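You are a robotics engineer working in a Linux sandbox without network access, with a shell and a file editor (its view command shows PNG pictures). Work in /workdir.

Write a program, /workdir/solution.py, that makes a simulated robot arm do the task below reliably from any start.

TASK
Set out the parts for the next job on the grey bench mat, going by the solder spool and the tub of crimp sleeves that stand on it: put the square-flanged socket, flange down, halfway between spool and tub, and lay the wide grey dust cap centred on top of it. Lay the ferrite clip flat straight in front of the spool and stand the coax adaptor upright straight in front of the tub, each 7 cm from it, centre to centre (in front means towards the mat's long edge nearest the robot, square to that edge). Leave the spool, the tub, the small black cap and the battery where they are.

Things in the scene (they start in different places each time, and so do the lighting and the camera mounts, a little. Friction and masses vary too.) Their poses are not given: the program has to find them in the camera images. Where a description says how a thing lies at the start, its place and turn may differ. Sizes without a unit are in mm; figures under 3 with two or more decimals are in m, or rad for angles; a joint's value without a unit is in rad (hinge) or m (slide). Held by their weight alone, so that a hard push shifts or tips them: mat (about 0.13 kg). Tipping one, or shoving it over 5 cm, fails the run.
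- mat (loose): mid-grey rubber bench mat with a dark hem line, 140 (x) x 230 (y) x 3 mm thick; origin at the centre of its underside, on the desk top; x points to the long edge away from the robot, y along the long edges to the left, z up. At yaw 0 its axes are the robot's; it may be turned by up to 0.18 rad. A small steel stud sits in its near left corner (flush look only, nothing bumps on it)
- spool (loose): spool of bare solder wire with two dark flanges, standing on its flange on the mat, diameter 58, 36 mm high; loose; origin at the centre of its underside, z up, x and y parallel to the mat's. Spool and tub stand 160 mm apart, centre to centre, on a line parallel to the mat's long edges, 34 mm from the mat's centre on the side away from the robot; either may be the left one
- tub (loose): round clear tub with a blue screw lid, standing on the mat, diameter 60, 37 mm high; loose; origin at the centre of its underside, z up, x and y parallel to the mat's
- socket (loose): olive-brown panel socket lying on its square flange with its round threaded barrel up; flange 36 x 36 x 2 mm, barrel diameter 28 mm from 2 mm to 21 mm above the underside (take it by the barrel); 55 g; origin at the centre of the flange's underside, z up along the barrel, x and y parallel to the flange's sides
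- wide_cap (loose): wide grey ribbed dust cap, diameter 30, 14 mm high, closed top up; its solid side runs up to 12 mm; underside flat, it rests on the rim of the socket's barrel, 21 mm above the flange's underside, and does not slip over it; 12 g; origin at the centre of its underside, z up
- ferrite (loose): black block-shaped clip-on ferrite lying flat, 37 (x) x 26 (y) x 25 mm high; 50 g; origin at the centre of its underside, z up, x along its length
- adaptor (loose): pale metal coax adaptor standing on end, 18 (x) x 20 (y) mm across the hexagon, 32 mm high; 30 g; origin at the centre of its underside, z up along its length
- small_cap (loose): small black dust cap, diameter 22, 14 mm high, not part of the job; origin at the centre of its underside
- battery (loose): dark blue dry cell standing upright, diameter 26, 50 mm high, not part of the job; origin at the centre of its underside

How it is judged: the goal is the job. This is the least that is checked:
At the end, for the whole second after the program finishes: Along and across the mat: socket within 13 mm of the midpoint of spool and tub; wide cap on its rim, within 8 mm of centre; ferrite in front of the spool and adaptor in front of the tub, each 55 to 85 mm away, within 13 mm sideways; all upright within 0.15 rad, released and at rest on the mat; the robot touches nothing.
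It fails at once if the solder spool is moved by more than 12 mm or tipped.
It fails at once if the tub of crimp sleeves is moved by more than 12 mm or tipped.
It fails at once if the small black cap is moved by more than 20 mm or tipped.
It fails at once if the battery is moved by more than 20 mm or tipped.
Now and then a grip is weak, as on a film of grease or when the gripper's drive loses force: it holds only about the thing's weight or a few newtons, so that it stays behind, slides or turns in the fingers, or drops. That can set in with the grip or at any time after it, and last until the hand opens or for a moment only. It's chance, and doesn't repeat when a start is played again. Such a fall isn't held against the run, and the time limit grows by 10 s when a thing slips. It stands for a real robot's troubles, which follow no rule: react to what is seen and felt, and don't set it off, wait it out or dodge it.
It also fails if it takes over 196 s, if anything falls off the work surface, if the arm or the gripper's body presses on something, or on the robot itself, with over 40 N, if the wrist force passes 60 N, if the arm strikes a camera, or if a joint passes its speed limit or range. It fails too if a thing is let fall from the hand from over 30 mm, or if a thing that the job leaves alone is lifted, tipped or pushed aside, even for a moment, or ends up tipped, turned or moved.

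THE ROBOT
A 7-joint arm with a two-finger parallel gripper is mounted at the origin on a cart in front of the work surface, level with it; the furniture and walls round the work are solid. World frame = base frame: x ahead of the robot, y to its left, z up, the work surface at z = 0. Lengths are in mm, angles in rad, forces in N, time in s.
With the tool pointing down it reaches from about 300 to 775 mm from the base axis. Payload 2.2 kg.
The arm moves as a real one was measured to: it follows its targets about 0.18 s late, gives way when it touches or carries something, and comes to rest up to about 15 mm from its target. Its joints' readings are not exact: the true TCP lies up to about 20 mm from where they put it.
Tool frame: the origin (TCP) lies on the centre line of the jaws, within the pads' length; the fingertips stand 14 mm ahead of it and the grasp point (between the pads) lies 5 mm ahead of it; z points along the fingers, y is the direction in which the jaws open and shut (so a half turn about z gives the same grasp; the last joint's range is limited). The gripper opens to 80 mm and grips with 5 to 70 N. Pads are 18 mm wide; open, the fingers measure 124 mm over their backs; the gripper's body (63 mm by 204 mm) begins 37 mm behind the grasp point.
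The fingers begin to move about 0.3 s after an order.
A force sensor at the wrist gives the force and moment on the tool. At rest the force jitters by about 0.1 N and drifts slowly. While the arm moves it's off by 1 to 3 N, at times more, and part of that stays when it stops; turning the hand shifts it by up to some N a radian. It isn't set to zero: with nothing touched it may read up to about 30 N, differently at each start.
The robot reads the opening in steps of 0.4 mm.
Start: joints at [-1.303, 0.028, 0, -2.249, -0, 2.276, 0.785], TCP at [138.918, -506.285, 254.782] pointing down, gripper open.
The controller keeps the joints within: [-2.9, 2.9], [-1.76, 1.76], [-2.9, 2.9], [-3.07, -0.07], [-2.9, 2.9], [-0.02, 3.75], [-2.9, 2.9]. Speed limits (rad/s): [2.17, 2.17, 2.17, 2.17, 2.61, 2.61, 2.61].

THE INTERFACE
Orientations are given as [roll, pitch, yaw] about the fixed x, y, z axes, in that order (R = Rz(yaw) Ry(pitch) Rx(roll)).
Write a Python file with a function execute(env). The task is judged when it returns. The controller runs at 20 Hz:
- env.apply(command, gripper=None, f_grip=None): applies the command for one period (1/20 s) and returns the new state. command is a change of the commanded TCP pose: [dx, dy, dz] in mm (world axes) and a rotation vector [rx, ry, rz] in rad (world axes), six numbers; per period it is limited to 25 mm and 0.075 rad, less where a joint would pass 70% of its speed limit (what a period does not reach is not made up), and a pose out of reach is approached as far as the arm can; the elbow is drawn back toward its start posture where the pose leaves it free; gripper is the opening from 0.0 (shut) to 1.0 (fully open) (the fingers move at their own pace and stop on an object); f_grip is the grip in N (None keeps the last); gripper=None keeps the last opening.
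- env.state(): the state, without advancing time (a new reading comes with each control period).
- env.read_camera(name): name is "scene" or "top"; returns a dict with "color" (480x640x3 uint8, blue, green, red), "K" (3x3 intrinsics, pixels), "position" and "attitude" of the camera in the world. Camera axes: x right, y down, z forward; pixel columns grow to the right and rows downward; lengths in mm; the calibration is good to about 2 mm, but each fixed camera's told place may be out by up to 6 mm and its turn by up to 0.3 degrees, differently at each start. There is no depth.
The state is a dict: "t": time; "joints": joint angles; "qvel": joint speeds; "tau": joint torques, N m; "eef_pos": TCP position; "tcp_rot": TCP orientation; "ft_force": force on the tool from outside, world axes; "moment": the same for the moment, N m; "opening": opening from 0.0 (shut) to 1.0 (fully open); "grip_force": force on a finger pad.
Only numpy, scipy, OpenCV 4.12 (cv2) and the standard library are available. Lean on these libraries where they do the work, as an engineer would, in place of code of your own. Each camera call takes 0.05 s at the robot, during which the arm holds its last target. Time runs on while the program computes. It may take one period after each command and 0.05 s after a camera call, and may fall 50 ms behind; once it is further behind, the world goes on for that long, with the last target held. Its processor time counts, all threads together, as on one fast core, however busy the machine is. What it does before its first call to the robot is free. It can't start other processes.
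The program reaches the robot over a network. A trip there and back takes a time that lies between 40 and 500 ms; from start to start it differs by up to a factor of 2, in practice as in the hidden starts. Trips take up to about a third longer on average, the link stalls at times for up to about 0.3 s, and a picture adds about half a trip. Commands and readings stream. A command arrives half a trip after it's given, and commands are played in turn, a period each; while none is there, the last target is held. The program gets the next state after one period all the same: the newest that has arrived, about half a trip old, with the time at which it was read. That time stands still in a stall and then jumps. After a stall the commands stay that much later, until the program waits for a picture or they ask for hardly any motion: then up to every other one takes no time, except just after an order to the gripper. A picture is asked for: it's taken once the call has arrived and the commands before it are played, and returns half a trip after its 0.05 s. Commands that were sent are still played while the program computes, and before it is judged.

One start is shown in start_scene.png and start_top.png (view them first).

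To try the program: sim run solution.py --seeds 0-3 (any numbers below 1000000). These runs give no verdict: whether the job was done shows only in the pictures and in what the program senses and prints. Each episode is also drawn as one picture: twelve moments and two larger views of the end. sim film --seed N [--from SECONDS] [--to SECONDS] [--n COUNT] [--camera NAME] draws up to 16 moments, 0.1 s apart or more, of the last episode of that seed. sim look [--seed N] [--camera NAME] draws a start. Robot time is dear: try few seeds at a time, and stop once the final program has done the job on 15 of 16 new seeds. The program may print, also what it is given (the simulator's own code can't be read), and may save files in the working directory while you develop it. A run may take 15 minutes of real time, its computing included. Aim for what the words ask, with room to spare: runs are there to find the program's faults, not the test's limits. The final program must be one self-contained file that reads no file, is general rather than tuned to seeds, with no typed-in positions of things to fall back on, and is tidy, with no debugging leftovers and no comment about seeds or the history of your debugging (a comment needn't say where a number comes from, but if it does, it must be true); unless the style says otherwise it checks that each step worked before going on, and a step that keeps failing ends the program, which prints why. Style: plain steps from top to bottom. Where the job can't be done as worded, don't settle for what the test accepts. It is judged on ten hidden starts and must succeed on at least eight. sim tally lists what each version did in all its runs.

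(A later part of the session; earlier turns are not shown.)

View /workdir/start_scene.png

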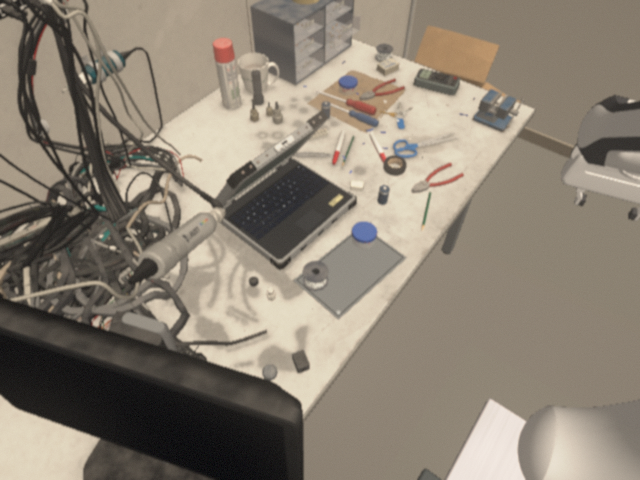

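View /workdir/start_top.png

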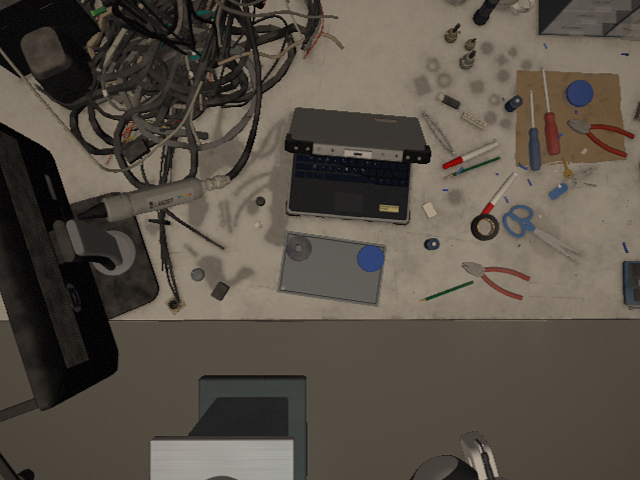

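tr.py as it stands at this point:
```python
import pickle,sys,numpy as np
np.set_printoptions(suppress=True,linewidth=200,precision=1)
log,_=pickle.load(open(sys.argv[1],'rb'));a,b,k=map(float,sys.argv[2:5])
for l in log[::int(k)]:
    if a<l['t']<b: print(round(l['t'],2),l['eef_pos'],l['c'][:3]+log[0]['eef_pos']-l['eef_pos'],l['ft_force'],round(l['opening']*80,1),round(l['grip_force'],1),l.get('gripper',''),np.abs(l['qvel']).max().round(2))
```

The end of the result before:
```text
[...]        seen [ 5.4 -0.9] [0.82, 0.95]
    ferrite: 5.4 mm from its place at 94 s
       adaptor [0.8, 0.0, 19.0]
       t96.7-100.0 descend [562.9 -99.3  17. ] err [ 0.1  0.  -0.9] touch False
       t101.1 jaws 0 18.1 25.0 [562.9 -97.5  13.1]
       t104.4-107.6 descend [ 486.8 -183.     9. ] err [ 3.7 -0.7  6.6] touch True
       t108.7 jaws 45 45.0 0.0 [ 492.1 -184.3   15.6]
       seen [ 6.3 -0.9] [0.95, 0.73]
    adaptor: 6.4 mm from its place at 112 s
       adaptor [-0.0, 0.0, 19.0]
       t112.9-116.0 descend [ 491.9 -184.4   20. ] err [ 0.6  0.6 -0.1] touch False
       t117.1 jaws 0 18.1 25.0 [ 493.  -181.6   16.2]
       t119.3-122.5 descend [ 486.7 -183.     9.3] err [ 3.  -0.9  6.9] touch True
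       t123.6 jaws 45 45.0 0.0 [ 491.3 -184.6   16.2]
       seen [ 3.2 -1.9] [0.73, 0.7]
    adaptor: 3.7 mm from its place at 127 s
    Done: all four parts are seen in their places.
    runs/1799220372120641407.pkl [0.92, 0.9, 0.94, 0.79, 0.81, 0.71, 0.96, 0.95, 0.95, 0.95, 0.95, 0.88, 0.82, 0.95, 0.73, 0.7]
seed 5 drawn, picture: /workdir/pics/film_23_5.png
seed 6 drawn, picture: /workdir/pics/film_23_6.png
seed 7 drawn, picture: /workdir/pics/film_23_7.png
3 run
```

```bash
cd /workdir; f=runs/1799220401893168662.pkl; python3 tr.py $f 22.5 25.8 2;echo; python3 tr.py $f 29.4 33.6 2; echo; python3 tr.py $f 64.3 68.5 2; echo;  python3 tr.py $f 115 121 2; echo; python3 tr.py runs/1799220436379346618.pkl 25 28 2;  python3 tr.py runs/1799220436379346618.pkl 42.4 46 2; python3 - <<'E'
import pickle,numpy as np
np.set_printoptions(suppress=True,linewidth=200,precision=1)
log,_=pickle.load(open('/workdir/runs/1799220401893168662.pkl','rb'))
L=[l for l in log if 29.4<l['t']<33.6][::3]
for l in L: print(round(l['t'],2),(l['joints']-L[0]['joints'])*1000)
E
```

```text
22.55 [576.1 -82.8  48.6] [ 7.6 -3.1 -2. ] [ 0.5 -7.5 -1.4] 53.8 0.0  0.04
22.65 [576.9 -82.8  48.6] [ 6.8 -3.1 -1.9] [ 0.8 -6.9 -0.8] 53.8 0.0  0.01
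22.75 [577.6 -82.8  49. ] [ 6.1 -3.1 -2.4] [ 1.  -6.9 -1. ] 53.8 0.0  0.01
22.85 [577.9 -82.8  49.2] [ 5.8 -3.2 -2.6] [ 0.7 -6.9 -1. ] 53.8 0.0  0.0
22.95 [578.  -82.7  49.3] [ 5.6 -3.4 -3.5] [ 0.8 -6.9 -1.1] 53.8 0.0  0.0
23.05 [578.  -82.6  49.3] [ 5.3 -3.9 -5.1] [ 0.8 -7.  -1.1] 53.8 0.0  0.0
23.15 [578.  -82.5  49.3] [ 5.1 -4.3 -6.6] [ 0.7 -7.  -1.2] 53.8 0.0  0.0
23.25 [578.  -82.5  49.2] [ 4.9 -4.8 -8. ] [ 0.8 -7.1 -1. ] 53.8 0.0  0.0
23.35 [578.  -82.4  49.2] [ 4.6 -5.3 -9.4] [ 0.6 -7.1 -1. ] 53.8 0.0  0.0
23.45 [578.2 -82.4  49. ] [  4.2  -5.7 -10.6] [ 0.9 -7.  -1. ] 53.8 0.0  0.03
23.54 [578.4 -82.5  48.2] [  3.7  -5.9 -11.1] [ 0.3 -6.8 -1.4] 53.8 0.0  0.05
23.65 [578.6 -83.   46.7] [  3.2  -5.8 -10.8] [ 0.2 -7.3 -1.4] 53.8 0.0  0.06
23.75 [578.7 -83.5  44.9] [  2.8  -5.6 -10.6] [ 0.5 -7.6 -1.2] 53.8 0.0  0.06
23.85 [578.8 -84.   43.2] [  2.4  -5.4 -10.7] [ 0.9 -7.2 -1.6] 53.8 0.0  0.06
23.95 [578.9 -84.5  41.7] [  1.9  -5.1 -11.3] [ 0.2 -7.3 -1. ] 53.8 0.0  0.06
24.05 [579.1 -85.   40.3] [  1.4  -4.7 -12. ] [ 0.7 -7.3 -0.8] 53.8 0.0  0.05
24.15 [579.2 -85.4  39. ] [  1.   -4.3 -12.7] [ 0.5 -7.8 -0.9] 53.8 0.0  0.05
24.25 [579.2 -85.7  37.5] [  0.5  -4.  -13.2] [ 0.9 -6.9 -0.9] 53.8 0.0  0.05
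24.35 [579.1 -86.1  35.7] [  0.3  -3.6 -12.7] [ 0.5 -6.9 -1. ] 53.8 0.0  0.06
24.45 [578.9 -86.2  33.7] [  0.1  -3.4 -11.1] [ 0.8 -6.5 -1.4] 53.8 0.0  0.06
24.55 [578.6 -86.4  31.5] [ 0.1 -3.2 -9.3] [ 0.6 -7.1 -1.4] 53.8 0.0  0.05
24.64 [578.3 -86.4  29.6] [ 0.1 -0.   0.9] [ 1.1 -7.1 -1.6] 53.8 0.0  0.05
24.75 [577.9 -86.4  27.4] [ 0.5 -0.   3.1] [ 0.9 -7.1 -1.3] 53.8 0.0  0.04
24.85 [577.7 -86.4  26. ] [ 0.7 -0.   4.4] [ 1.2 -7.5 -1.3] 53.8 0.0  0.02
24.95 [577.6 -86.4  25.4] [ 0.8 -0.1  5.1] [ 1.1 -7.  -1.1] 53.8 0.0  0.01
25.05 [577.7 -85.9  25.4] [ 0.7 -0.5  5. ] [ 1.3 -6.9 -1.2] 53.8 0.0  0.02
25.15 [578.1 -84.7  25.8] [ 0.3 -1.7  4.7] [ 1.1 -7.8 -1. ] 53.8 0.0  0.02
25.25 [578.4 -84.1  26.1] [ 0.1 -2.3  4.3] [ 0.9 -7.4 -1.1] 53.8 0.0  0.01
25.35 [578.4 -84.   26.2] [ 0.  -2.5  4.3] [ 0.8 -7.2 -1.2] 48.7 0.0  0.0
25.45 [578.4 -84.   26.2] [ 0.  -2.4  4.2] [ 0.7 -7.2 -1.1] 39.1 0.0  0.0
25.55 [578.4 -84.   26.2] [-0.  -2.5  4.2] [ 0.9 -7.5 -1.3] 29.5 0.3  0.01
25.65 [578.5 -84.   26.3] [-0.  -2.5  4.2] [ 0.9 -7.2 -1.5] 26.5 24.9  0.0
25.75 [578.4 -84.   26.2] [-0.  -2.5  4.2] [ 0.7 -7.1 -1.5] 26.5 24.9  0.0

29.45 [ 522.2 -258.9   80. ] [50.7 -9.1 -6.6] [ 0.5 -7.7 -1.3] 26.5 24.9  0.58
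29.55 [ 539.  -258.7   80.2] [34.1 -9.5 -7.9] [ 2.7 -7.1 -1.7] 26.5 24.9  0.57
29.65 [ 553.1 -259.1   79.5] [ 20.6  -9.6 -10.8] [ 1.9 -6.7 -2.2] 26.5 24.9  0.46
29.75 [ 562.1 -260.4   78. ] [ 12.6  -9.3 -15.4] [ 1.1 -7.  -2. ] 26.5 24.9  0.28
29.85 [ 566.3 -261.7   76.1] [  9.5  -9.  -20.7] [ 1.3 -7.8 -1.3] 26.5 24.9  0.13
29.95 [ 567.9 -262.5   74.6] [  9.1  -9.2 -26.4] [ 1.6 -7.4 -1.3] 26.5 24.9  0.06
30.05 [ 568.6 -262.9   72.9] [  9.4  -9.8 -30.8] [ 1.6 -7.5 -1. ] 26.5 24.9  0.06
30.15 [ 568.9 -262.9   70. ] [  9.7 -10.3 -31.5] [ 1.6 -7.6 -1.3] 26.5 24.9  0.1
30.25 [ 569.1 -262.9   65.1] [  9.7 -10.4 -27.7] [ 1.7 -6.6 -0.8] 26.5 24.9  0.15
30.35 [ 569.3 -263.3   58.6] [  9.5 -10.1 -21.3] [ 1.3 -6.7 -1.1] 26.5 24.9  0.18
30.44 [ 569.8 -264.2   52.1] [  9.   -9.2 -14.8] [ 1.3 -7.5 -0.8] 26.5 24.9  0.18
30.55 [ 570.5 -265.5   45.1] [ 8.3 -7.9 -7.9] [ 1.8 -7.1 -1. ] 26.5 24.9  0.15
30.64 [ 571.2 -266.2   40.9] [ 7.6 -7.1 -3.7] [ 1.5 -7.1 -1.2] 26.5 24.9  0.1
30.75 [ 571.9 -266.8   38.6] [ 6.8 -6.6 -1.4] [ 1.7 -7.1 -1.8] 26.5 24.9  0.04
30.85 [ 572.6 -267.1   38.6] [ 6.2 -6.2 -1.3] [ 1.4 -7.4 -1.6] 26.5 24.9  0.02
30.95 [ 573.3 -267.3   39.1] [ 5.5 -6.1 -1.8] [ 1.4 -7.4 -1.9] 26.5 24.9  0.02
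31.05 [ 573.6 -267.5   39.3] [ 5.2 -5.9 -2.1] [ 1.6 -7.2 -1.7] 26.5 24.9  0.01
31.15 [ 573.6 -267.6   39.4] [ 5.  -6.  -2.7] [ 1.5 -7.2 -1.5] 26.5 24.9  0.01
31.25 [ 573.6 -267.7   39.3] [ 4.9 -6.2 -4. ] [ 1.3 -7.3 -1.6] 26.5 24.9  0.01
31.35 [ 573.5 -267.8   39.3] [ 4.8 -6.4 -5.4] [ 1.4 -7.3 -1.3] 26.5 24.9  0.01
31.45 [ 573.4 -267.9   39.3] [ 4.6 -6.7 -6.8] [ 1.4 -7.3 -1.6] 26.5 24.9  0.01
31.55 [ 573.4 -268.    39.3] [ 4.5 -6.8 -8.3] [ 1.1 -7.6 -1.5] 26.5 24.9  0.02
31.65 [ 573.4 -268.3   39.1] [ 4.2 -6.9 -9.7] [ 1.3 -7.8 -1.7] 26.5 24.9  0.03
31.75 [ 573.6 -268.7   38.4] [  3.8  -6.7 -10.7] [ 1.6 -7.6 -1.6] 26.5 24.9  0.05
31.85 [ 573.8 -269.1   37.1] [  3.5  -6.5 -11.3] [ 1.5 -7.4 -1.1] 26.5 24.9  0.06
31.95 [ 573.8 -269.4   35.4] [  3.2  -6.3 -11.4] [ 2.1 -7.2 -1.8] 26.5 24.9  0.06
32.05 [ 573.9 -269.8   33.6] [  2.9  -6.  -11.4] [ 1.3 -7.7 -1.3] 26.5 24.9  0.07
32.15 [ 573.9 -270.1   31.9] [  2.6  -5.8 -11.4] [ 1.4 -7.9 -1.3] 26.5 24.9  0.07
32.25 [ 574.  -270.4   30.1] [  2.3  -5.5 -11.4] [ 1.2 -6.6  0.6] 26.5 25.0  0.07
32.35 [ 574.5 -270.8   29.9] [  1.5  -5.  -13.1] [ 1.1 -7.1  0.2] 26.5 25.0  0.04
32.45 [ 575.  -271.1   29.9] [  0.7  -4.7 -13.4] [ 0.7 -6.7  1.9] 26.5 25.0  0.03
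32.55 [ 575.3 -271.4   29.9] [-0.3  0.3  0. ] [ 0.5 -6.7  3.2] 26.5 25.1 0.675 0.02
32.65 [ 575.6 -271.5   29.8] [-0.6  0.4  0. ] [ 0.3 -6.7  4. ] 26.5 25.1  0.02
32.75 [ 575.8 -271.6   29.9] [-0.8  0.5  0. ] [ 0.2 -6.6  4.5] 26.5 25.1  0.01
32.85 [ 576.  -271.7   29.9] [-1.   0.6  0. ] [ 0.  -7.4  3.9] 26.5 25.1  0.02
32.95 [ 576.3 -271.1   30. ] [-1.3  0.  -0.1] [ 1.2 -7.7  0.6] 26.5 25.0  0.03
33.05 [ 576.8 -270.1   30. ] [-1.8 -1.  -0.1] [ 1.2 -7.6  0.8] 26.5 25.0  0.02
33.15 [ 577.1 -269.6   30. ] [-2.1 -1.5 -0.1] [ 1.6 -7.4 -1.2] 28.4 0.0  0.01
33.25 [ 577.3 -269.    30. ] [-2.3 -2.1 -0.1] [ 1.8 -7.1 -1.2] 36.5 0.0  0.01
33.35 [ 577.4 -268.8   30. ] [-2.4 -2.3 -0.1] [ 1.6 -7.2 -1.3] 46.5 0.0  0.01
33.45 [ 577.4 -268.8   29.9] [-2.4 -2.3 -0.1] [ 1.6 -7.4 -1. ] 53.1 0.0  0.01
33.55 [ 577.3 -269.    29.9] [-2.3 -2.1 -0.1] [ 1.5 -7.6 -1.1] 53.8 0.0  0.01

64.31 [ 585.  -266.1   70. ] [-8.5 -2.7 -0.1] [ 1.5 -6.7 -1.6] 28.0 25.0  0.67
64.41 [ 584.9 -266.2   70. ] [-8.  -2.9 -1. ] [ 1.9 -6.9 -2. ] 28.0 25.0  0.6
64.51 [ 584.1 -267.    69.7] [-5.7 -2.7 -3.5] [ 1.8 -7.1 -0.7] 28.0 25.0  0.44
64.61 [ 583.3 -267.8   69.4] [-2.6 -2.9 -7.6] [ 1.2 -7.4 -0.3] 28.0 25.0  0.25
64.71 [ 582.8 -268.3   69.2] [ -0.2  -3.4 -11.2] [ 1.2 -7.4 -0.8] 28.0 25.0  0.12
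64.81 [ 582.8 -268.2   69.2] [  0.8  -3.9 -12.9] [ 1.4 -7.3 -1. ] 28.0 25.0  0.06
64.91 [ 582.7 -268.2   69.1] [  1.   -3.9 -13.1] [ 1.5 -7.1 -0.7] 28.0 25.0  0.03
65.01 [ 582.3 -268.    67.9] [  1.4  -4.2 -12. ] [ 0.8 -7.1 -0.6] 28.0 25.0  0.03
65.11 [ 581.2 -267.4   65. ] [ 2.5 -4.7 -9.1] [ 1.2 -7.5 -1. ] 28.0 25.0  0.06
65.21 [ 579.9 -266.8   61.5] [ 3.8 -5.4 -5.6] [ 0.9 -7.9 -1.1] 28.0 25.0  0.05
65.31 [ 579.  -266.3   59.2] [ 4.7 -5.9 -3.2] [ 1.1 -7.9 -1.7] 28.0 25.0  0.03
65.41 [ 578.7 -266.1   58.3] [ 5.  -6.  -2.4] [ 1.6 -7.3 -1.1] 28.0 25.0  0.0
65.51 [ 578.8 -266.1   58.3] [ 4.9 -6.  -2.4] [ 1.5 -7.4 -1.1] 28.0 25.0  0.0
65.61 [ 578.8 -266.2   58.3] [ 4.7 -6.3 -3.5] [ 1.4 -7.4 -1. ] 28.0 25.0  0.01
65.71 [ 578.8 -266.1   58.4] [ 4.4 -6.7 -4.6] [ 1.3 -7.5 -1.1] 28.0 25.0  0.0
65.81 [ 578.8 -266.1   58.3] [ 4.1 -7.1 -5.7] [ 1.3 -7.3 -1.1] 28.0 25.0  0.0
65.91 [ 578.8 -266.2   58.3] [ 3.8 -7.4 -6.9] [ 1.5 -7.3 -1.1] 28.0 25.0  0.01
66.01 [ 579.  -266.4   58.5] [ 3.3 -7.5 -8.1] [ 1.3 -7.5 -0.9] 28.0 25.0  0.03
66.11 [ 579.3 -267.    58.2] [ 2.7 -7.3 -9. ] [ 1.2 -7.  -0.9] 28.0 25.0  0.04
66.21 [ 579.5 -267.7   57.4] [ 2.1 -6.7 -9.5] [ 1.  -7.3 -1.2] 28.0 25.0  0.05
66.31 [ 579.6 -268.4   56.2] [ 1.7 -6.1 -9.6] [ 2.  -7.1 -1.6] 28.0 25.0  0.06
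66.41 [ 579.8 -269.    54.8] [ 1.2 -5.6 -9.7] [ 1.1 -7.3 -1.1] 28.0 25.0  0.06
66.51 [ 579.9 -269.5   53.4] [ 0.6 -5.1 -9.7] [ 0.4 -7.3 -0.9] 28.0 25.0  0.06
66.61 [ 580.1 -269.9   52.1] [ 0.  -4.6 -9.6] [ 1.2 -7.5 -1.1] 28.0 25.0  0.05
66.71 [ 580.3 -270.3   50.9] [-0.6 -4.1 -9.5] [ 1.9 -7.2 -1.3] 28.0 25.0  0.05
66.81 [ 580.4 -270.6   49.5] [-1.1 -3.7 -9.1] [ 1.2 -7.4 -1. ] 28.0 25.0  0.05
66.91 [ 580.5 -270.7   48.1] [-1.7 -3.3 -8.5] [ 1.5 -7.3 -1. ] 28.0 25.0  0.04
67.01 [ 580.8 -270.9   47.8] [-2.5 -2.9 -9. ] [ 1.  -7.1  0.6] 28.0 25.0  0.02
67.11 [ 581.1 -271.1   47.8] [-3.3 -2.5 -9.6] [ 0.7 -7.3  0.8] 28.0 25.0  0.02
67.21 [ 581.3 -271.2   47.8] [ -4.  -2. -10.] [ 0.5 -7.   1.5] 28.0 25.0  0.02
67.31 [ 581.5 -271.3   47.8] [-0.1  0.1 -0. ] [ 0.6 -7.2  2.1] 28.0 25.0  0.02
67.41 [ 581.6 -271.4   47.8] [-0.2  0.1 -0. ] [ 0.6 -7.1  2.6] 28.0 25.0  0.02
67.51 [ 581.6 -271.4   47.8] [-0.2  0.1 -0. ] [ 0.6 -6.8  2.7] 28.0 25.0  0.02
67.61 [ 581.6 -271.3   47.7] [-0.2  0.1  0. ] [ 0.6 -6.7  3.6] 28.0 25.0  0.02
67.71 [ 581.8 -271.    47.8] [-0.4 -0.2 -0. ] [ 1.6 -7.6  1.5] 28.0 25.0  0.02
67.81 [ 582.3 -270.    47.8] [-0.9 -1.2 -0.1] [ 0.9 -7.7  1.6] 28.0 25.0  0.03
67.91 [ 582.6 -269.2   47.8] [-1.2 -2.  -0. ] [ 1.4 -7.7  1.3] 28.0 25.0  0.02
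68.01 [ 582.9 -268.8   47.8] [-1.5 -2.5 -0. ] [ 1.9 -7.7 -0.6] 33.2 0.0  0.01
68.11 [ 583.  -268.5   47.8] [-1.6 -2.7 -0. ] [ 1.4 -7.4 -0.8] 42.8 0.0  0.01
68.21 [ 583.  -268.5   47.8] [-1.6 -2.7 -0. ] [ 1.2 -7.5 -1. ] 52.4 0.0  0.01
68.31 [ 582.9 -268.6   47.8] [-1.5 -2.6 -0. ] [ 1.2 -7.5 -1.1] 55.7 0.0  0.01
68.41 [ 582.8 -268.8   47.8] [-1.4 -2.5 -0. ] [ 1.2 -7.4 -0.6] 56.0 0.0  0.01

115.08 [ 510.1 -351.4   90. ] [-10.5   3.4   1.3] [-0.3 -6.7 -1.3] 17.3 5.5  0.0
115.18 [ 510.1 -351.4   90. ] [-12.2   3.7   0.8] [-0.3 -6.6 -1.2] 17.3 5.0  0.0
115.28 [ 510.  -351.4   90. ] [-12.7   3.8   0.6] [ 0.4 -6.7 -1.1] 17.3 5.0  0.14
115.38 [ 509.7 -351.1   89.6] [-12.4   3.5   0.8] [ 0.5 -6.9 -1.7] 17.3 5.0  0.31
115.48 [ 508.3 -350.5   88.4] [-10.8   2.8   0.8] [ 0.7 -6.9 -1.7] 17.3 5.0  0.37
115.58 [ 506.1 -350.6   86.9] [-8.   2.4 -1.6] [ 0.2 -7.  -1.6] 17.3 5.0  0.29
115.68 [ 504.2 -350.9   85.8] [-5.3  2.2 -7.1] [ 0.2 -6.6 -1.8] 17.3 5.0  0.17
115.78 [ 503.4 -350.9   85.4] [ -3.5   1.5 -14.4] [ 0.7 -6.8 -1.4] 17.3 5.0  0.09
115.88 [ 503.2 -350.7   85.2] [ -2.3   0.7 -22.1] [ 0.5 -6.4 -1.1] 17.3 5.0  0.04
115.98 [ 502.8 -350.5   84.8] [ -0.9  -0.3 -29.5] [ 0.3 -6.3 -1. ] 17.3 5.0  0.02
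116.08 [ 501.8 -349.8   83.7] [  1.1  -1.6 -35.8] [ 0.4 -6.6 -1.5] 17.3 5.0  0.03
116.18 [ 501.2 -349.4   80.7] [  2.4  -2.5 -38.2] [ 0.4 -6.6 -0.3] 17.3 5.0  0.09
116.28 [ 500.6 -349.1   74.6] [  3.2  -3.  -34.6] [ 0.2 -6.2 -1.6] 17.3 5.0  0.14
116.38 [ 499.7 -348.6   66.5] [  4.2  -3.6 -26.9] [-0.1 -6.6 -1.3] 17.3 5.0  0.17
116.47 [ 498.8 -348.    58.4] [  5.2  -4.2 -18.8] [ 1.2 -6.3 -1. ] 17.3 5.0  0.17
116.58 [ 497.6 -347.3   49.7] [  6.4  -4.9 -10.1] [ 0.6 -7.1 -1.3] 17.3 5.0  0.14
116.68 [ 496.9 -346.9   44. ] [ 7.  -5.3 -4.4] [ 0.6 -5.7 -1.2] 17.3 5.0  0.09
116.78 [ 496.9 -346.9   41.3] [ 7.  -5.3 -1.7] [ 0.3 -6.4 -1.8] 17.3 5.0  0.04
116.88 [ 497.3 -347.2   40.9] [ 6.6 -5.  -1.4] [ 0.4 -6.5 -1.5] 17.3 5.0  0.01
116.98 [ 497.9 -347.6   41.5] [ 6.  -4.6 -1.9] [ 0.3 -6.3 -1.2] 17.3 5.0  0.01
117.08 [ 498.3 -347.9   41.8] [ 5.7 -4.3 -2.2] [ 0.2 -6.5 -1.2] 17.3 5.0  0.01
117.18 [ 498.4 -347.9   41.9] [ 5.5 -4.3 -3.2] [ 0.1 -6.5 -1.2] 17.3 5.0  0.0
117.28 [ 498.4 -347.9   41.9] [ 5.5 -4.3 -5. ] [ 0.1 -6.4 -1.3] 17.3 5.0  0.0
117.38 [ 498.4 -347.9   41.9] [ 5.5 -4.3 -6.8] [ 0.2 -6.4 -1.3] 17.3 5.0  0.0
117.48 [ 498.4 -347.9   41.9] [ 5.4 -4.3 -8.6] [ 0.1 -6.5 -1.3] 17.3 5.0  0.0
117.58 [ 498.4 -347.9   41.9] [  5.4  -4.3 -10.4] [ 0.2 -6.5 -1.4] 17.3 5.0  0.01
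117.68 [ 498.6 -348.1   41.6] [  5.2  -4.1 -11.9] [ 0.3 -6.2 -1.3] 17.3 5.0  0.04
117.78 [ 498.8 -348.2   40.5] [  4.8  -3.9 -12.7] [ 0.5 -6.3 -1. ] 17.3 5.0  0.06
117.88 [ 499.  -348.4   38.8] [  4.6  -3.8 -12.7] [ 0.6 -6.5 -0.9] 17.3 5.0  0.07
117.98 [ 499.2 -348.5   36.6] [  4.3  -3.6 -12.3] [ 1.  -5.9 -1.8] 17.3 5.0  0.07
118.08 [ 499.3 -348.6   34.5] [  4.1  -3.4 -12.1] [ 0.5 -7.2 -1.7] 17.3 5.0  0.07
118.18 [ 499.5 -348.8   32.6] [  3.8  -3.2 -11.9] [ 0.7 -6.7 -1.2] 17.3 5.0  0.07
118.28 [ 499.6 -348.9   30.8] [  3.5  -2.9 -11.9] [ 0.3 -6.4 -1.2] 17.3 5.0  0.06
118.38 [ 499.8 -349.    29.5] [  3.1  -2.7 -11.7] [ 0.5 -5.7 -0.3] 17.3 5.0  0.05
118.48 [ 500.  -349.2   28.3] [  2.7  -2.4 -10.9] [ 0.5 -6.  -0.5] 17.3 5.0  0.05
118.58 [ 500.  -349.2   26.8] [ 2.5 -2.2 -9.8] [ 0.2 -6.4 -1.1] 17.3 5.0  0.05
118.68 [ 500.6 -349.6   26.4] [ 1.7 -1.6 -9.8] [ 0.3 -6.2  2.6] 17.7 6.0  0.04
118.78 [ 500.9 -349.9   26.3] [-0.2  0.1 -0. ] [ 0.1 -6.1  1.2] 17.7 5.1  0.02
118.88 [ 501.1 -350.    26.3] [-0.4  0.2 -0. ] [ 0.  -6.1  1.6] 17.7 5.1  0.01
118.98 [ 501.3 -350.1   26.3] [-0.5  0.3 -0. ] [ 0.2 -6.1  2.1] 17.7 5.1  0.01
119.08 [ 501.3 -350.1   26.3] [-0.6  0.4  0. ] [ 0.1 -6.   2.2] 17.7 5.1  0.0
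119.18 [ 501.4 -350.2   26.4] [-0.6  0.4 -0.1] [ 0.3 -6.2  1.1] 17.7 5.0  0.0
119.28 [ 501.3 -350.1   26.4] [-0.6  0.4 -0. ] [ 0.4 -6.2  0.8] 17.7 5.0  0.0
119.38 [ 501.4 -350.2   26.4] [-0.6  0.4 -0.1] [ 0.3 -6.1  0.9] 17.7 5.1  0.0
119.48 [ 501.4 -350.1   26.4] [-0.7  0.3 -0.1] [ 0.2 -5.6  1.1] 22.9 1.1  0.0
119.58 [ 501.9 -349.4   26.4] [-1.1 -0.4 -0. ] [ 0.3 -4.1  1.9] 32.4 1.4  0.02
119.68 [ 502.9 -348.    26.4] [-2.1 -1.8 -0.1] [ 0.2 -4.4  1.6] 42.0 1.3  0.02
119.78 [ 503.3 -347.4   26.4] [-2.6 -2.4 -0.1] [ 0.2 -4.8  1.6] 44.6 1.4  0.0
119.88 [ 503.4 -347.3   26.4] [-2.6 -2.5 -0.1] [ 0.4 -4.6  1.7] 45.0 1.4  0.0
119.98 [ 503.4 -347.3   26.5] [-2.6 -2.5  0. ] [ 0.1 -4.7  1.7] 45.0 1.4  0.0
120.08 [ 503.4 -347.3   26.4] [-2.5 -2.4  1.9] [ 0.3 -4.8  1.6] 45.0 1.4  0.0
120.17 [ 503.4 -347.3   26.4] [-2.3 -2.2  7.8] [ 0.2 -4.7  1.6] 45.0 1.4  0.0
120.28 [ 503.4 -347.3   26.4] [-1.9 -1.8 17.9] [ 0.3 -4.8  1.6] 45.0 1.4  0.0
120.38 [ 503.4 -347.3   26.5] [-1.4 -1.4 29.5] [ 0.3 -4.7  1.2] 45.0 1.2  0.0
120.48 [ 503.4 -347.3   26.5] [-1.  -1.  41.3] [ 0.3 -5.6 -0.4] 45.0 0.4  0.0
120.58 [ 503.5 -347.7   27.1] [-0.6 -0.2 51.9] [-0.4 -6.2 -1.2] 45.0 0.0  0.03
120.68 [ 504.3 -348.5   30.5] [-1.   1.  56.7] [ 0.1 -6.6 -1.8] 45.0 0.0  0.11
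120.78 [ 505.2 -349.2   38.3] [-1.7  1.7 52.5] [ 1.8 -5.1 -1.9] 45.0 0.0  0.23
120.88 [ 506.2 -349.8   49.9] [-2.7  2.3 41.6] [-0.2 -6.6 -1. ] 45.0 0.0  0.3
120.98 [ 507.1 -350.3   63.3] [-5.1  2.9 28.2] [-0.3 -6.3 -0.8] 45.0 0.0  0.3

25.04 [ 469.6 -148.8   24.6] [ 1.  -0.2  4.3] [-4.6  5.2  1. ] 53.8 0.0  0.04
25.14 [ 469.5 -148.7   23.8] [ 1.1 -0.3  5.2] [-4.3  5.5  2. ] 53.8 0.4  0.02
25.24 [ 469.7 -148.4   23.7] [ 1.  -0.5  5.2] [-4.8  5.3  1.5] 53.8 0.2  0.01
25.34 [ 470.  -147.5   23.8] [ 0.6 -1.5  5.1] [-4.1  5.2  1.2] 53.8 0.0  0.02
25.44 [ 470.2 -146.8   23.8] [ 0.4 -2.1  5.2] [-4.1  5.7  1.1] 53.8 0.0  0.01
25.53 [ 470.3 -146.5   23.8] [ 0.3 -2.4  5.1] [-3.9  5.3  0.7] 51.2 0.0  0.0
25.64 [ 470.3 -146.5   23.8] [ 0.3 -2.5  5.2] [-3.9  5.2  1. ] 41.7 0.2  0.0
25.74 [ 470.4 -146.5   23.9] [ 0.2 -2.5  5. ] [-4.3  5.9  0.9] 31.7 0.3  0.01
25.84 [ 470.5 -146.4   24. ] [ 0.1 -2.5  4.9] [-4.   5.3  0.4] 26.9 24.9  0.0
25.94 [ 470.5 -146.3   24. ] [ 0.1 -2.6  4.9] [-4.1  5.2  0.4] 26.9 24.9  0.0
26.03 [ 470.5 -146.3   24. ] [ 0.1 -2.6  5.4] [-4.2  5.2  0.4] 26.9 24.9  0.0
26.14 [ 470.5 -146.3   24. ] [ 0.1 -2.4  7.8] [-4.1  5.1  0.2] 26.9 24.9  0.0
26.24 [ 470.5 -146.2   24. ] [ 0.1 -1.9 13.1] [-4.   5.1  0.2] 26.9 24.9  0.01
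26.34 [ 470.6 -146.1   24. ] [ 0.1 -1.2 19.9] [-4.1  5.2  0.1] 26.9 24.9  0.0
26.44 [ 470.6 -146.1   24. ] [ 0.  -0.6 25.2] [-4.1  5.2  0.2] 26.9 24.9  0.0
26.54 [ 470.6 -146.1   24. ] [-0.  -0.3 27.5] [-4.3  5.1  0.2] 26.9 24.9  0.01
26.64 [ 471.3 -146.3   25.2] [-0.7 -0.1 26.8] [-3.9  5.5 -0.4] 26.9 24.9  0.05
26.74 [ 471.7 -146.2   28.4] [-1.1 -0.2 23.6] [-3.9  5.3 -0.1] 26.9 24.9  0.17
26.84 [ 472.2 -146.1   33.8] [-1.5 -0.3 18.2] [-5.2  5.1  1.1] 26.9 24.9  0.22
26.94 [ 472.9 -146.    40. ] [-2.3 -0.4 12. ] [-4.   4.7 -0.3] 26.9 24.9  0.18
27.04 [ 473.6 -146.    44.7] [-3.  -0.4  7.3] [-4.4  5.1  1. ] 26.9 24.9  0.1
27.14 [ 473.9 -146.    46.8] [-3.3 -0.4  5.2] [-3.9  5.3  0.5] 26.9 24.9  0.03
27.24 [ 473.8 -146.    47. ] [-3.2 -0.4  5. ] [-4.3  5.1  0.3] 26.9 24.9  0.01
27.34 [ 473.7 -146.    47. ] [-2.1 -0.7  4.9] [-4.   4.9  0.6] 26.9 24.9  0.0
27.44 [ 473.8 -146.    47.1] [ 2.9 -1.9  4.3] [-4.2  5.1  0.7] 11.8 0.0  0.0
27.54 [ 473.8 -146.    47.1] [ 7.4 -3.6  3.9] [-4.1  5.2  0.8] 1.5 0.0 0.675 0.0
27.64 [ 473.8 -146.    47.1] [ 7.4 -3.6  3.9] [-3.9  5.2  1. ] 0.4 0.0  0.0
27.73 [ 473.8 -146.    47.1] [ 7.3 -3.6  3.8] [-4.3  5.1  0.8] 0.4 0.0  0.01
27.84 [ 473.9 -145.9   47.1] [ 7.3 -3.7  4. ] [-4.9  5.1  0.7] 0.4 0.0  0.07
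27.94 [ 475.4 -145.5   47.9] [ 5.5 -4.   4.2] [-4.4  4.9  0.7] 0.4 0.0  0.08
42.44 [ 570.  -306.4   37.8] [ 4.4 -4.9 -3.1] [-3.9  3.9  0.4] 26.9 24.9  0.05
42.54 [ 570.1 -306.4   37.8] [ 4.  -5.  -4.7] [-3.8  4.   0. ] 26.9 24.9  0.04
42.64 [ 570.1 -306.5   37.8] [ 3.6 -5.  -6.3] [-3.8  3.7  0.2] 26.9 24.9  0.04
42.74 [ 570.  -306.5   37.6] [ 3.5 -5.1 -7.8] [-3.5  4.2  0.2] 26.9 24.9  0.04
42.84 [ 569.6 -306.6   36.9] [ 3.6 -5.1 -8.9] [-3.4  3.8 -0.2] 26.9 24.9  0.04
42.94 [ 568.9 -306.6   35.7] [ 4.  -5.3 -9.5] [-3.8  4.   0.1] 26.9 24.9  0.04
43.04 [ 568.1 -306.5   34.1] [ 4.7 -5.5 -9.7] [-3.6  4.2  0.4] 26.9 24.9  0.04
43.14 [ 567.5 -306.5   32.5] [ 5.3 -5.7 -9.9] [-3.7  4.1  0.3] 26.9 24.9  0.04
43.24 [ 567.2 -306.5   30.9] [  5.6  -5.7 -10.1] [-3.9  4.3  0.3] 26.9 24.9  0.04
43.34 [ 567.2 -306.7   29.4] [  5.7  -5.7 -10.4] [-5.   4.3  4.3] 26.9 25.1  0.04
43.44 [ 567.7 -307.1   29.5] [  5.2  -5.4 -12.3] [-4.1  4.1  2.8] 26.9 25.0  0.03
43.54 [ 568.2 -307.4   29.4] [-0.2  0.2  0. ] [-4.5  4.3  3.8] 26.9 25.0  0.04
43.64 [ 568.6 -307.7   29.3] [-0.7  0.5  0.1] [-5.2  4.7  4.9] 26.9 25.1  0.04
43.74 [ 569.  -308.    29.2] [-1.1  0.8  0.2] [-5.3  5.1  6.1] 26.9 25.1  0.03
43.84 [ 569.5 -308.1   29.4] [-1.6  0.9  0.1] [-4.   4.1  2.9] 26.9 25.0  0.02
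43.94 [ 570.  -307.6   29.4] [-2.   0.4  0. ] [-4.1  3.7  1.5] 26.9 25.0  0.03
44.03 [ 570.3 -307.2   29.4] [-2.3 -0.   0.1] [-3.8  3.4  1.8] 26.9 25.0  0.03
44.14 [ 570.5 -306.8   29.4] [-2.6 -0.4  0. ] [-3.7  3.9  0.7] 31.0 0.0  0.03
44.24 [ 570.7 -306.5   29.3] [-2.7 -0.7  0.1] [-3.8  4.   1.2] 39.8 0.2  0.03
44.33 [ 570.6 -306.4   29.3] [-2.7 -0.8  0.1] [-4.7  4.1  2.1] 49.0 0.9  0.02
44.44 [ 570.6 -306.6   29.3] [-2.6 -0.6  0.2] [-4.5  4.2  2.8] 53.5 1.1  0.02
44.54 [ 570.5 -306.7   29.3] [-2.6 -0.5  0.2] [-4.6  4.2  2.8] 53.8 1.2  0.02
44.63 [ 570.5 -306.7   29.3] [-2.6 -0.5  0.3] [-4.6  4.1  3. ] 53.8 1.2  0.02
44.74 [ 570.6 -306.7   29.3] [-2.5 -0.5  2. ] [-4.6  4.2  2.8] 53.8 1.2  0.02
44.83 [ 570.6 -306.7   29.3] [-2.3 -0.5  7.7] [-4.5  4.1  2.9] 53.8 1.2  0.02
44.94 [ 570.6 -306.7   29.3] [-1.9 -0.4 17.2] [-4.6  4.   2.8] 53.8 1.1  0.02
45.04 [ 570.6 -306.7   29.4] [-1.5 -0.3 28.3] [-4.2  4.   1.8] 53.8 0.5  0.02
45.14 [ 570.9 -306.7   29.9] [-1.3 -0.3 39.1] [-3.7  4.3  0.4] 53.8 0.0  0.02
45.24 [ 572.2 -307.    32.8] [-2.1  0.1 46.9] [-3.5  3.6  0.4] 53.8 0.0  0.08
45.34 [ 573.8 -307.7   39.6] [-3.4  0.8 47.8] [-4.7  4.4  0.3] 53.8 0.0  0.16
45.44 [ 575.2 -308.2   50.2] [-4.6  1.4 40.8] [-2.9  4.5 -1. ] 53.8 0.0  0.23
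45.54 [ 576.3 -308.7   62.7] [-5.7  1.9 28.9] [-4.5  3.9  0.9] 53.8 0.0  0.25
45.64 [ 577.2 -308.9   75. ] [-7.2  2.1 16.6] [-3.3  4.8  1.2] 53.8 0.0  0.22
45.74 [ 577.7 -309.    84.5] [-10.9   2.2   7.1] [-4.2  4.6  1.8] 53.8 0.0  0.15
45.84 [ 578.  -308.9   89.6] [-18.1   2.1   1.8] [-3.8  4.   1.4] 53.8 0.0  0.06
45.94 [ 577.9 -308.8   90.6] [-27.5   2.    0.5] [-3.5  4.1  0.6] 53.8 0.0  0.02
29.45 [0. 0. 0. 0. 0. 0. 0.]
29.6 [  0.6  47.4  17.7  86.1  -8.3 -39.7 -35.1]
29.75 [  4.   84.6  23.4 147.8 -10.5 -65.8 -58. ]
29.9 [  5.2 103.1  23.4 173.3 -10.4 -74.4 -68.7]
30.05 [  5.1 111.7  23.4 181.4 -10.5 -75.2 -72.9]
30.2 [  5.2 124.8  23.4 189.5 -10.4 -75.2 -74.8]
30.35 [  5.2 147.7  22.9 203.1 -10.5 -74.8 -76.6]
30.5 [  5.8 174.5  20.5 219.  -10.5 -67.9 -78.8]
30.64 [  7.3 193.8  17.7 231.  -10.4 -61.7 -80.4]
30.8 [  9.9 201.9  15.1 238.1 -10.4 -60.4 -81.3]
30.95 [ 12.3 202.2  13.  240.5 -10.4 -60.4 -81.6]
31.1 [ 14.4 202.2  10.9 241.4 -10.5 -60.4 -82. ]
31.25 [ 16.3 202.2   8.9 241.4 -10.5 -60.4 -82.4]
31.4 [ 18.  202.2   7.  241.4 -10.4 -60.4 -82.9]
31.55 [ 19.8 202.2   5.1 241.4 -10.4 -60.4 -83.9]
31.7 [ 22.1 203.2   2.3 241.4 -10.5 -57.2 -88. ]
31.85 [ 24.5 207.   -0.7 241.4 -10.5 -49.5 -93.3]
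32.0 [ 26.8 212.3  -3.7 241.4 -10.5 -40.3 -99. ]
32.15 [  28.9  217.7   -6.5  241.4  -10.4  -30.7 -104.5]
32.3 [  31.1  222.    -9.1  241.4  -10.4  -21.6 -109.4]
32.45 [  33.2  222.9  -11.4  241.4  -10.5  -16.2 -113.2]
32.6 [  35.3  223.4  -13.7  241.4  -10.4  -12.6 -116. ]
32.75 [  37.5  223.7  -15.8  241.4  -10.4  -10.  -117.9]
32.9 [  40.   223.7  -17.8  241.4  -10.4   -9.  -118.7]
33.05 [  44.1  223.7  -19.3  241.4  -10.5   -8.8 -118.6]
33.2 [  46.6  223.7  -20.3  241.4  -10.4   -8.7 -118.6]
33.35 [  48.   223.7  -20.9  241.4  -10.4   -8.8 -118.7]
33.5 [  48.8  223.7  -21.8  241.4  -10.4   -8.8 -118.7]
```

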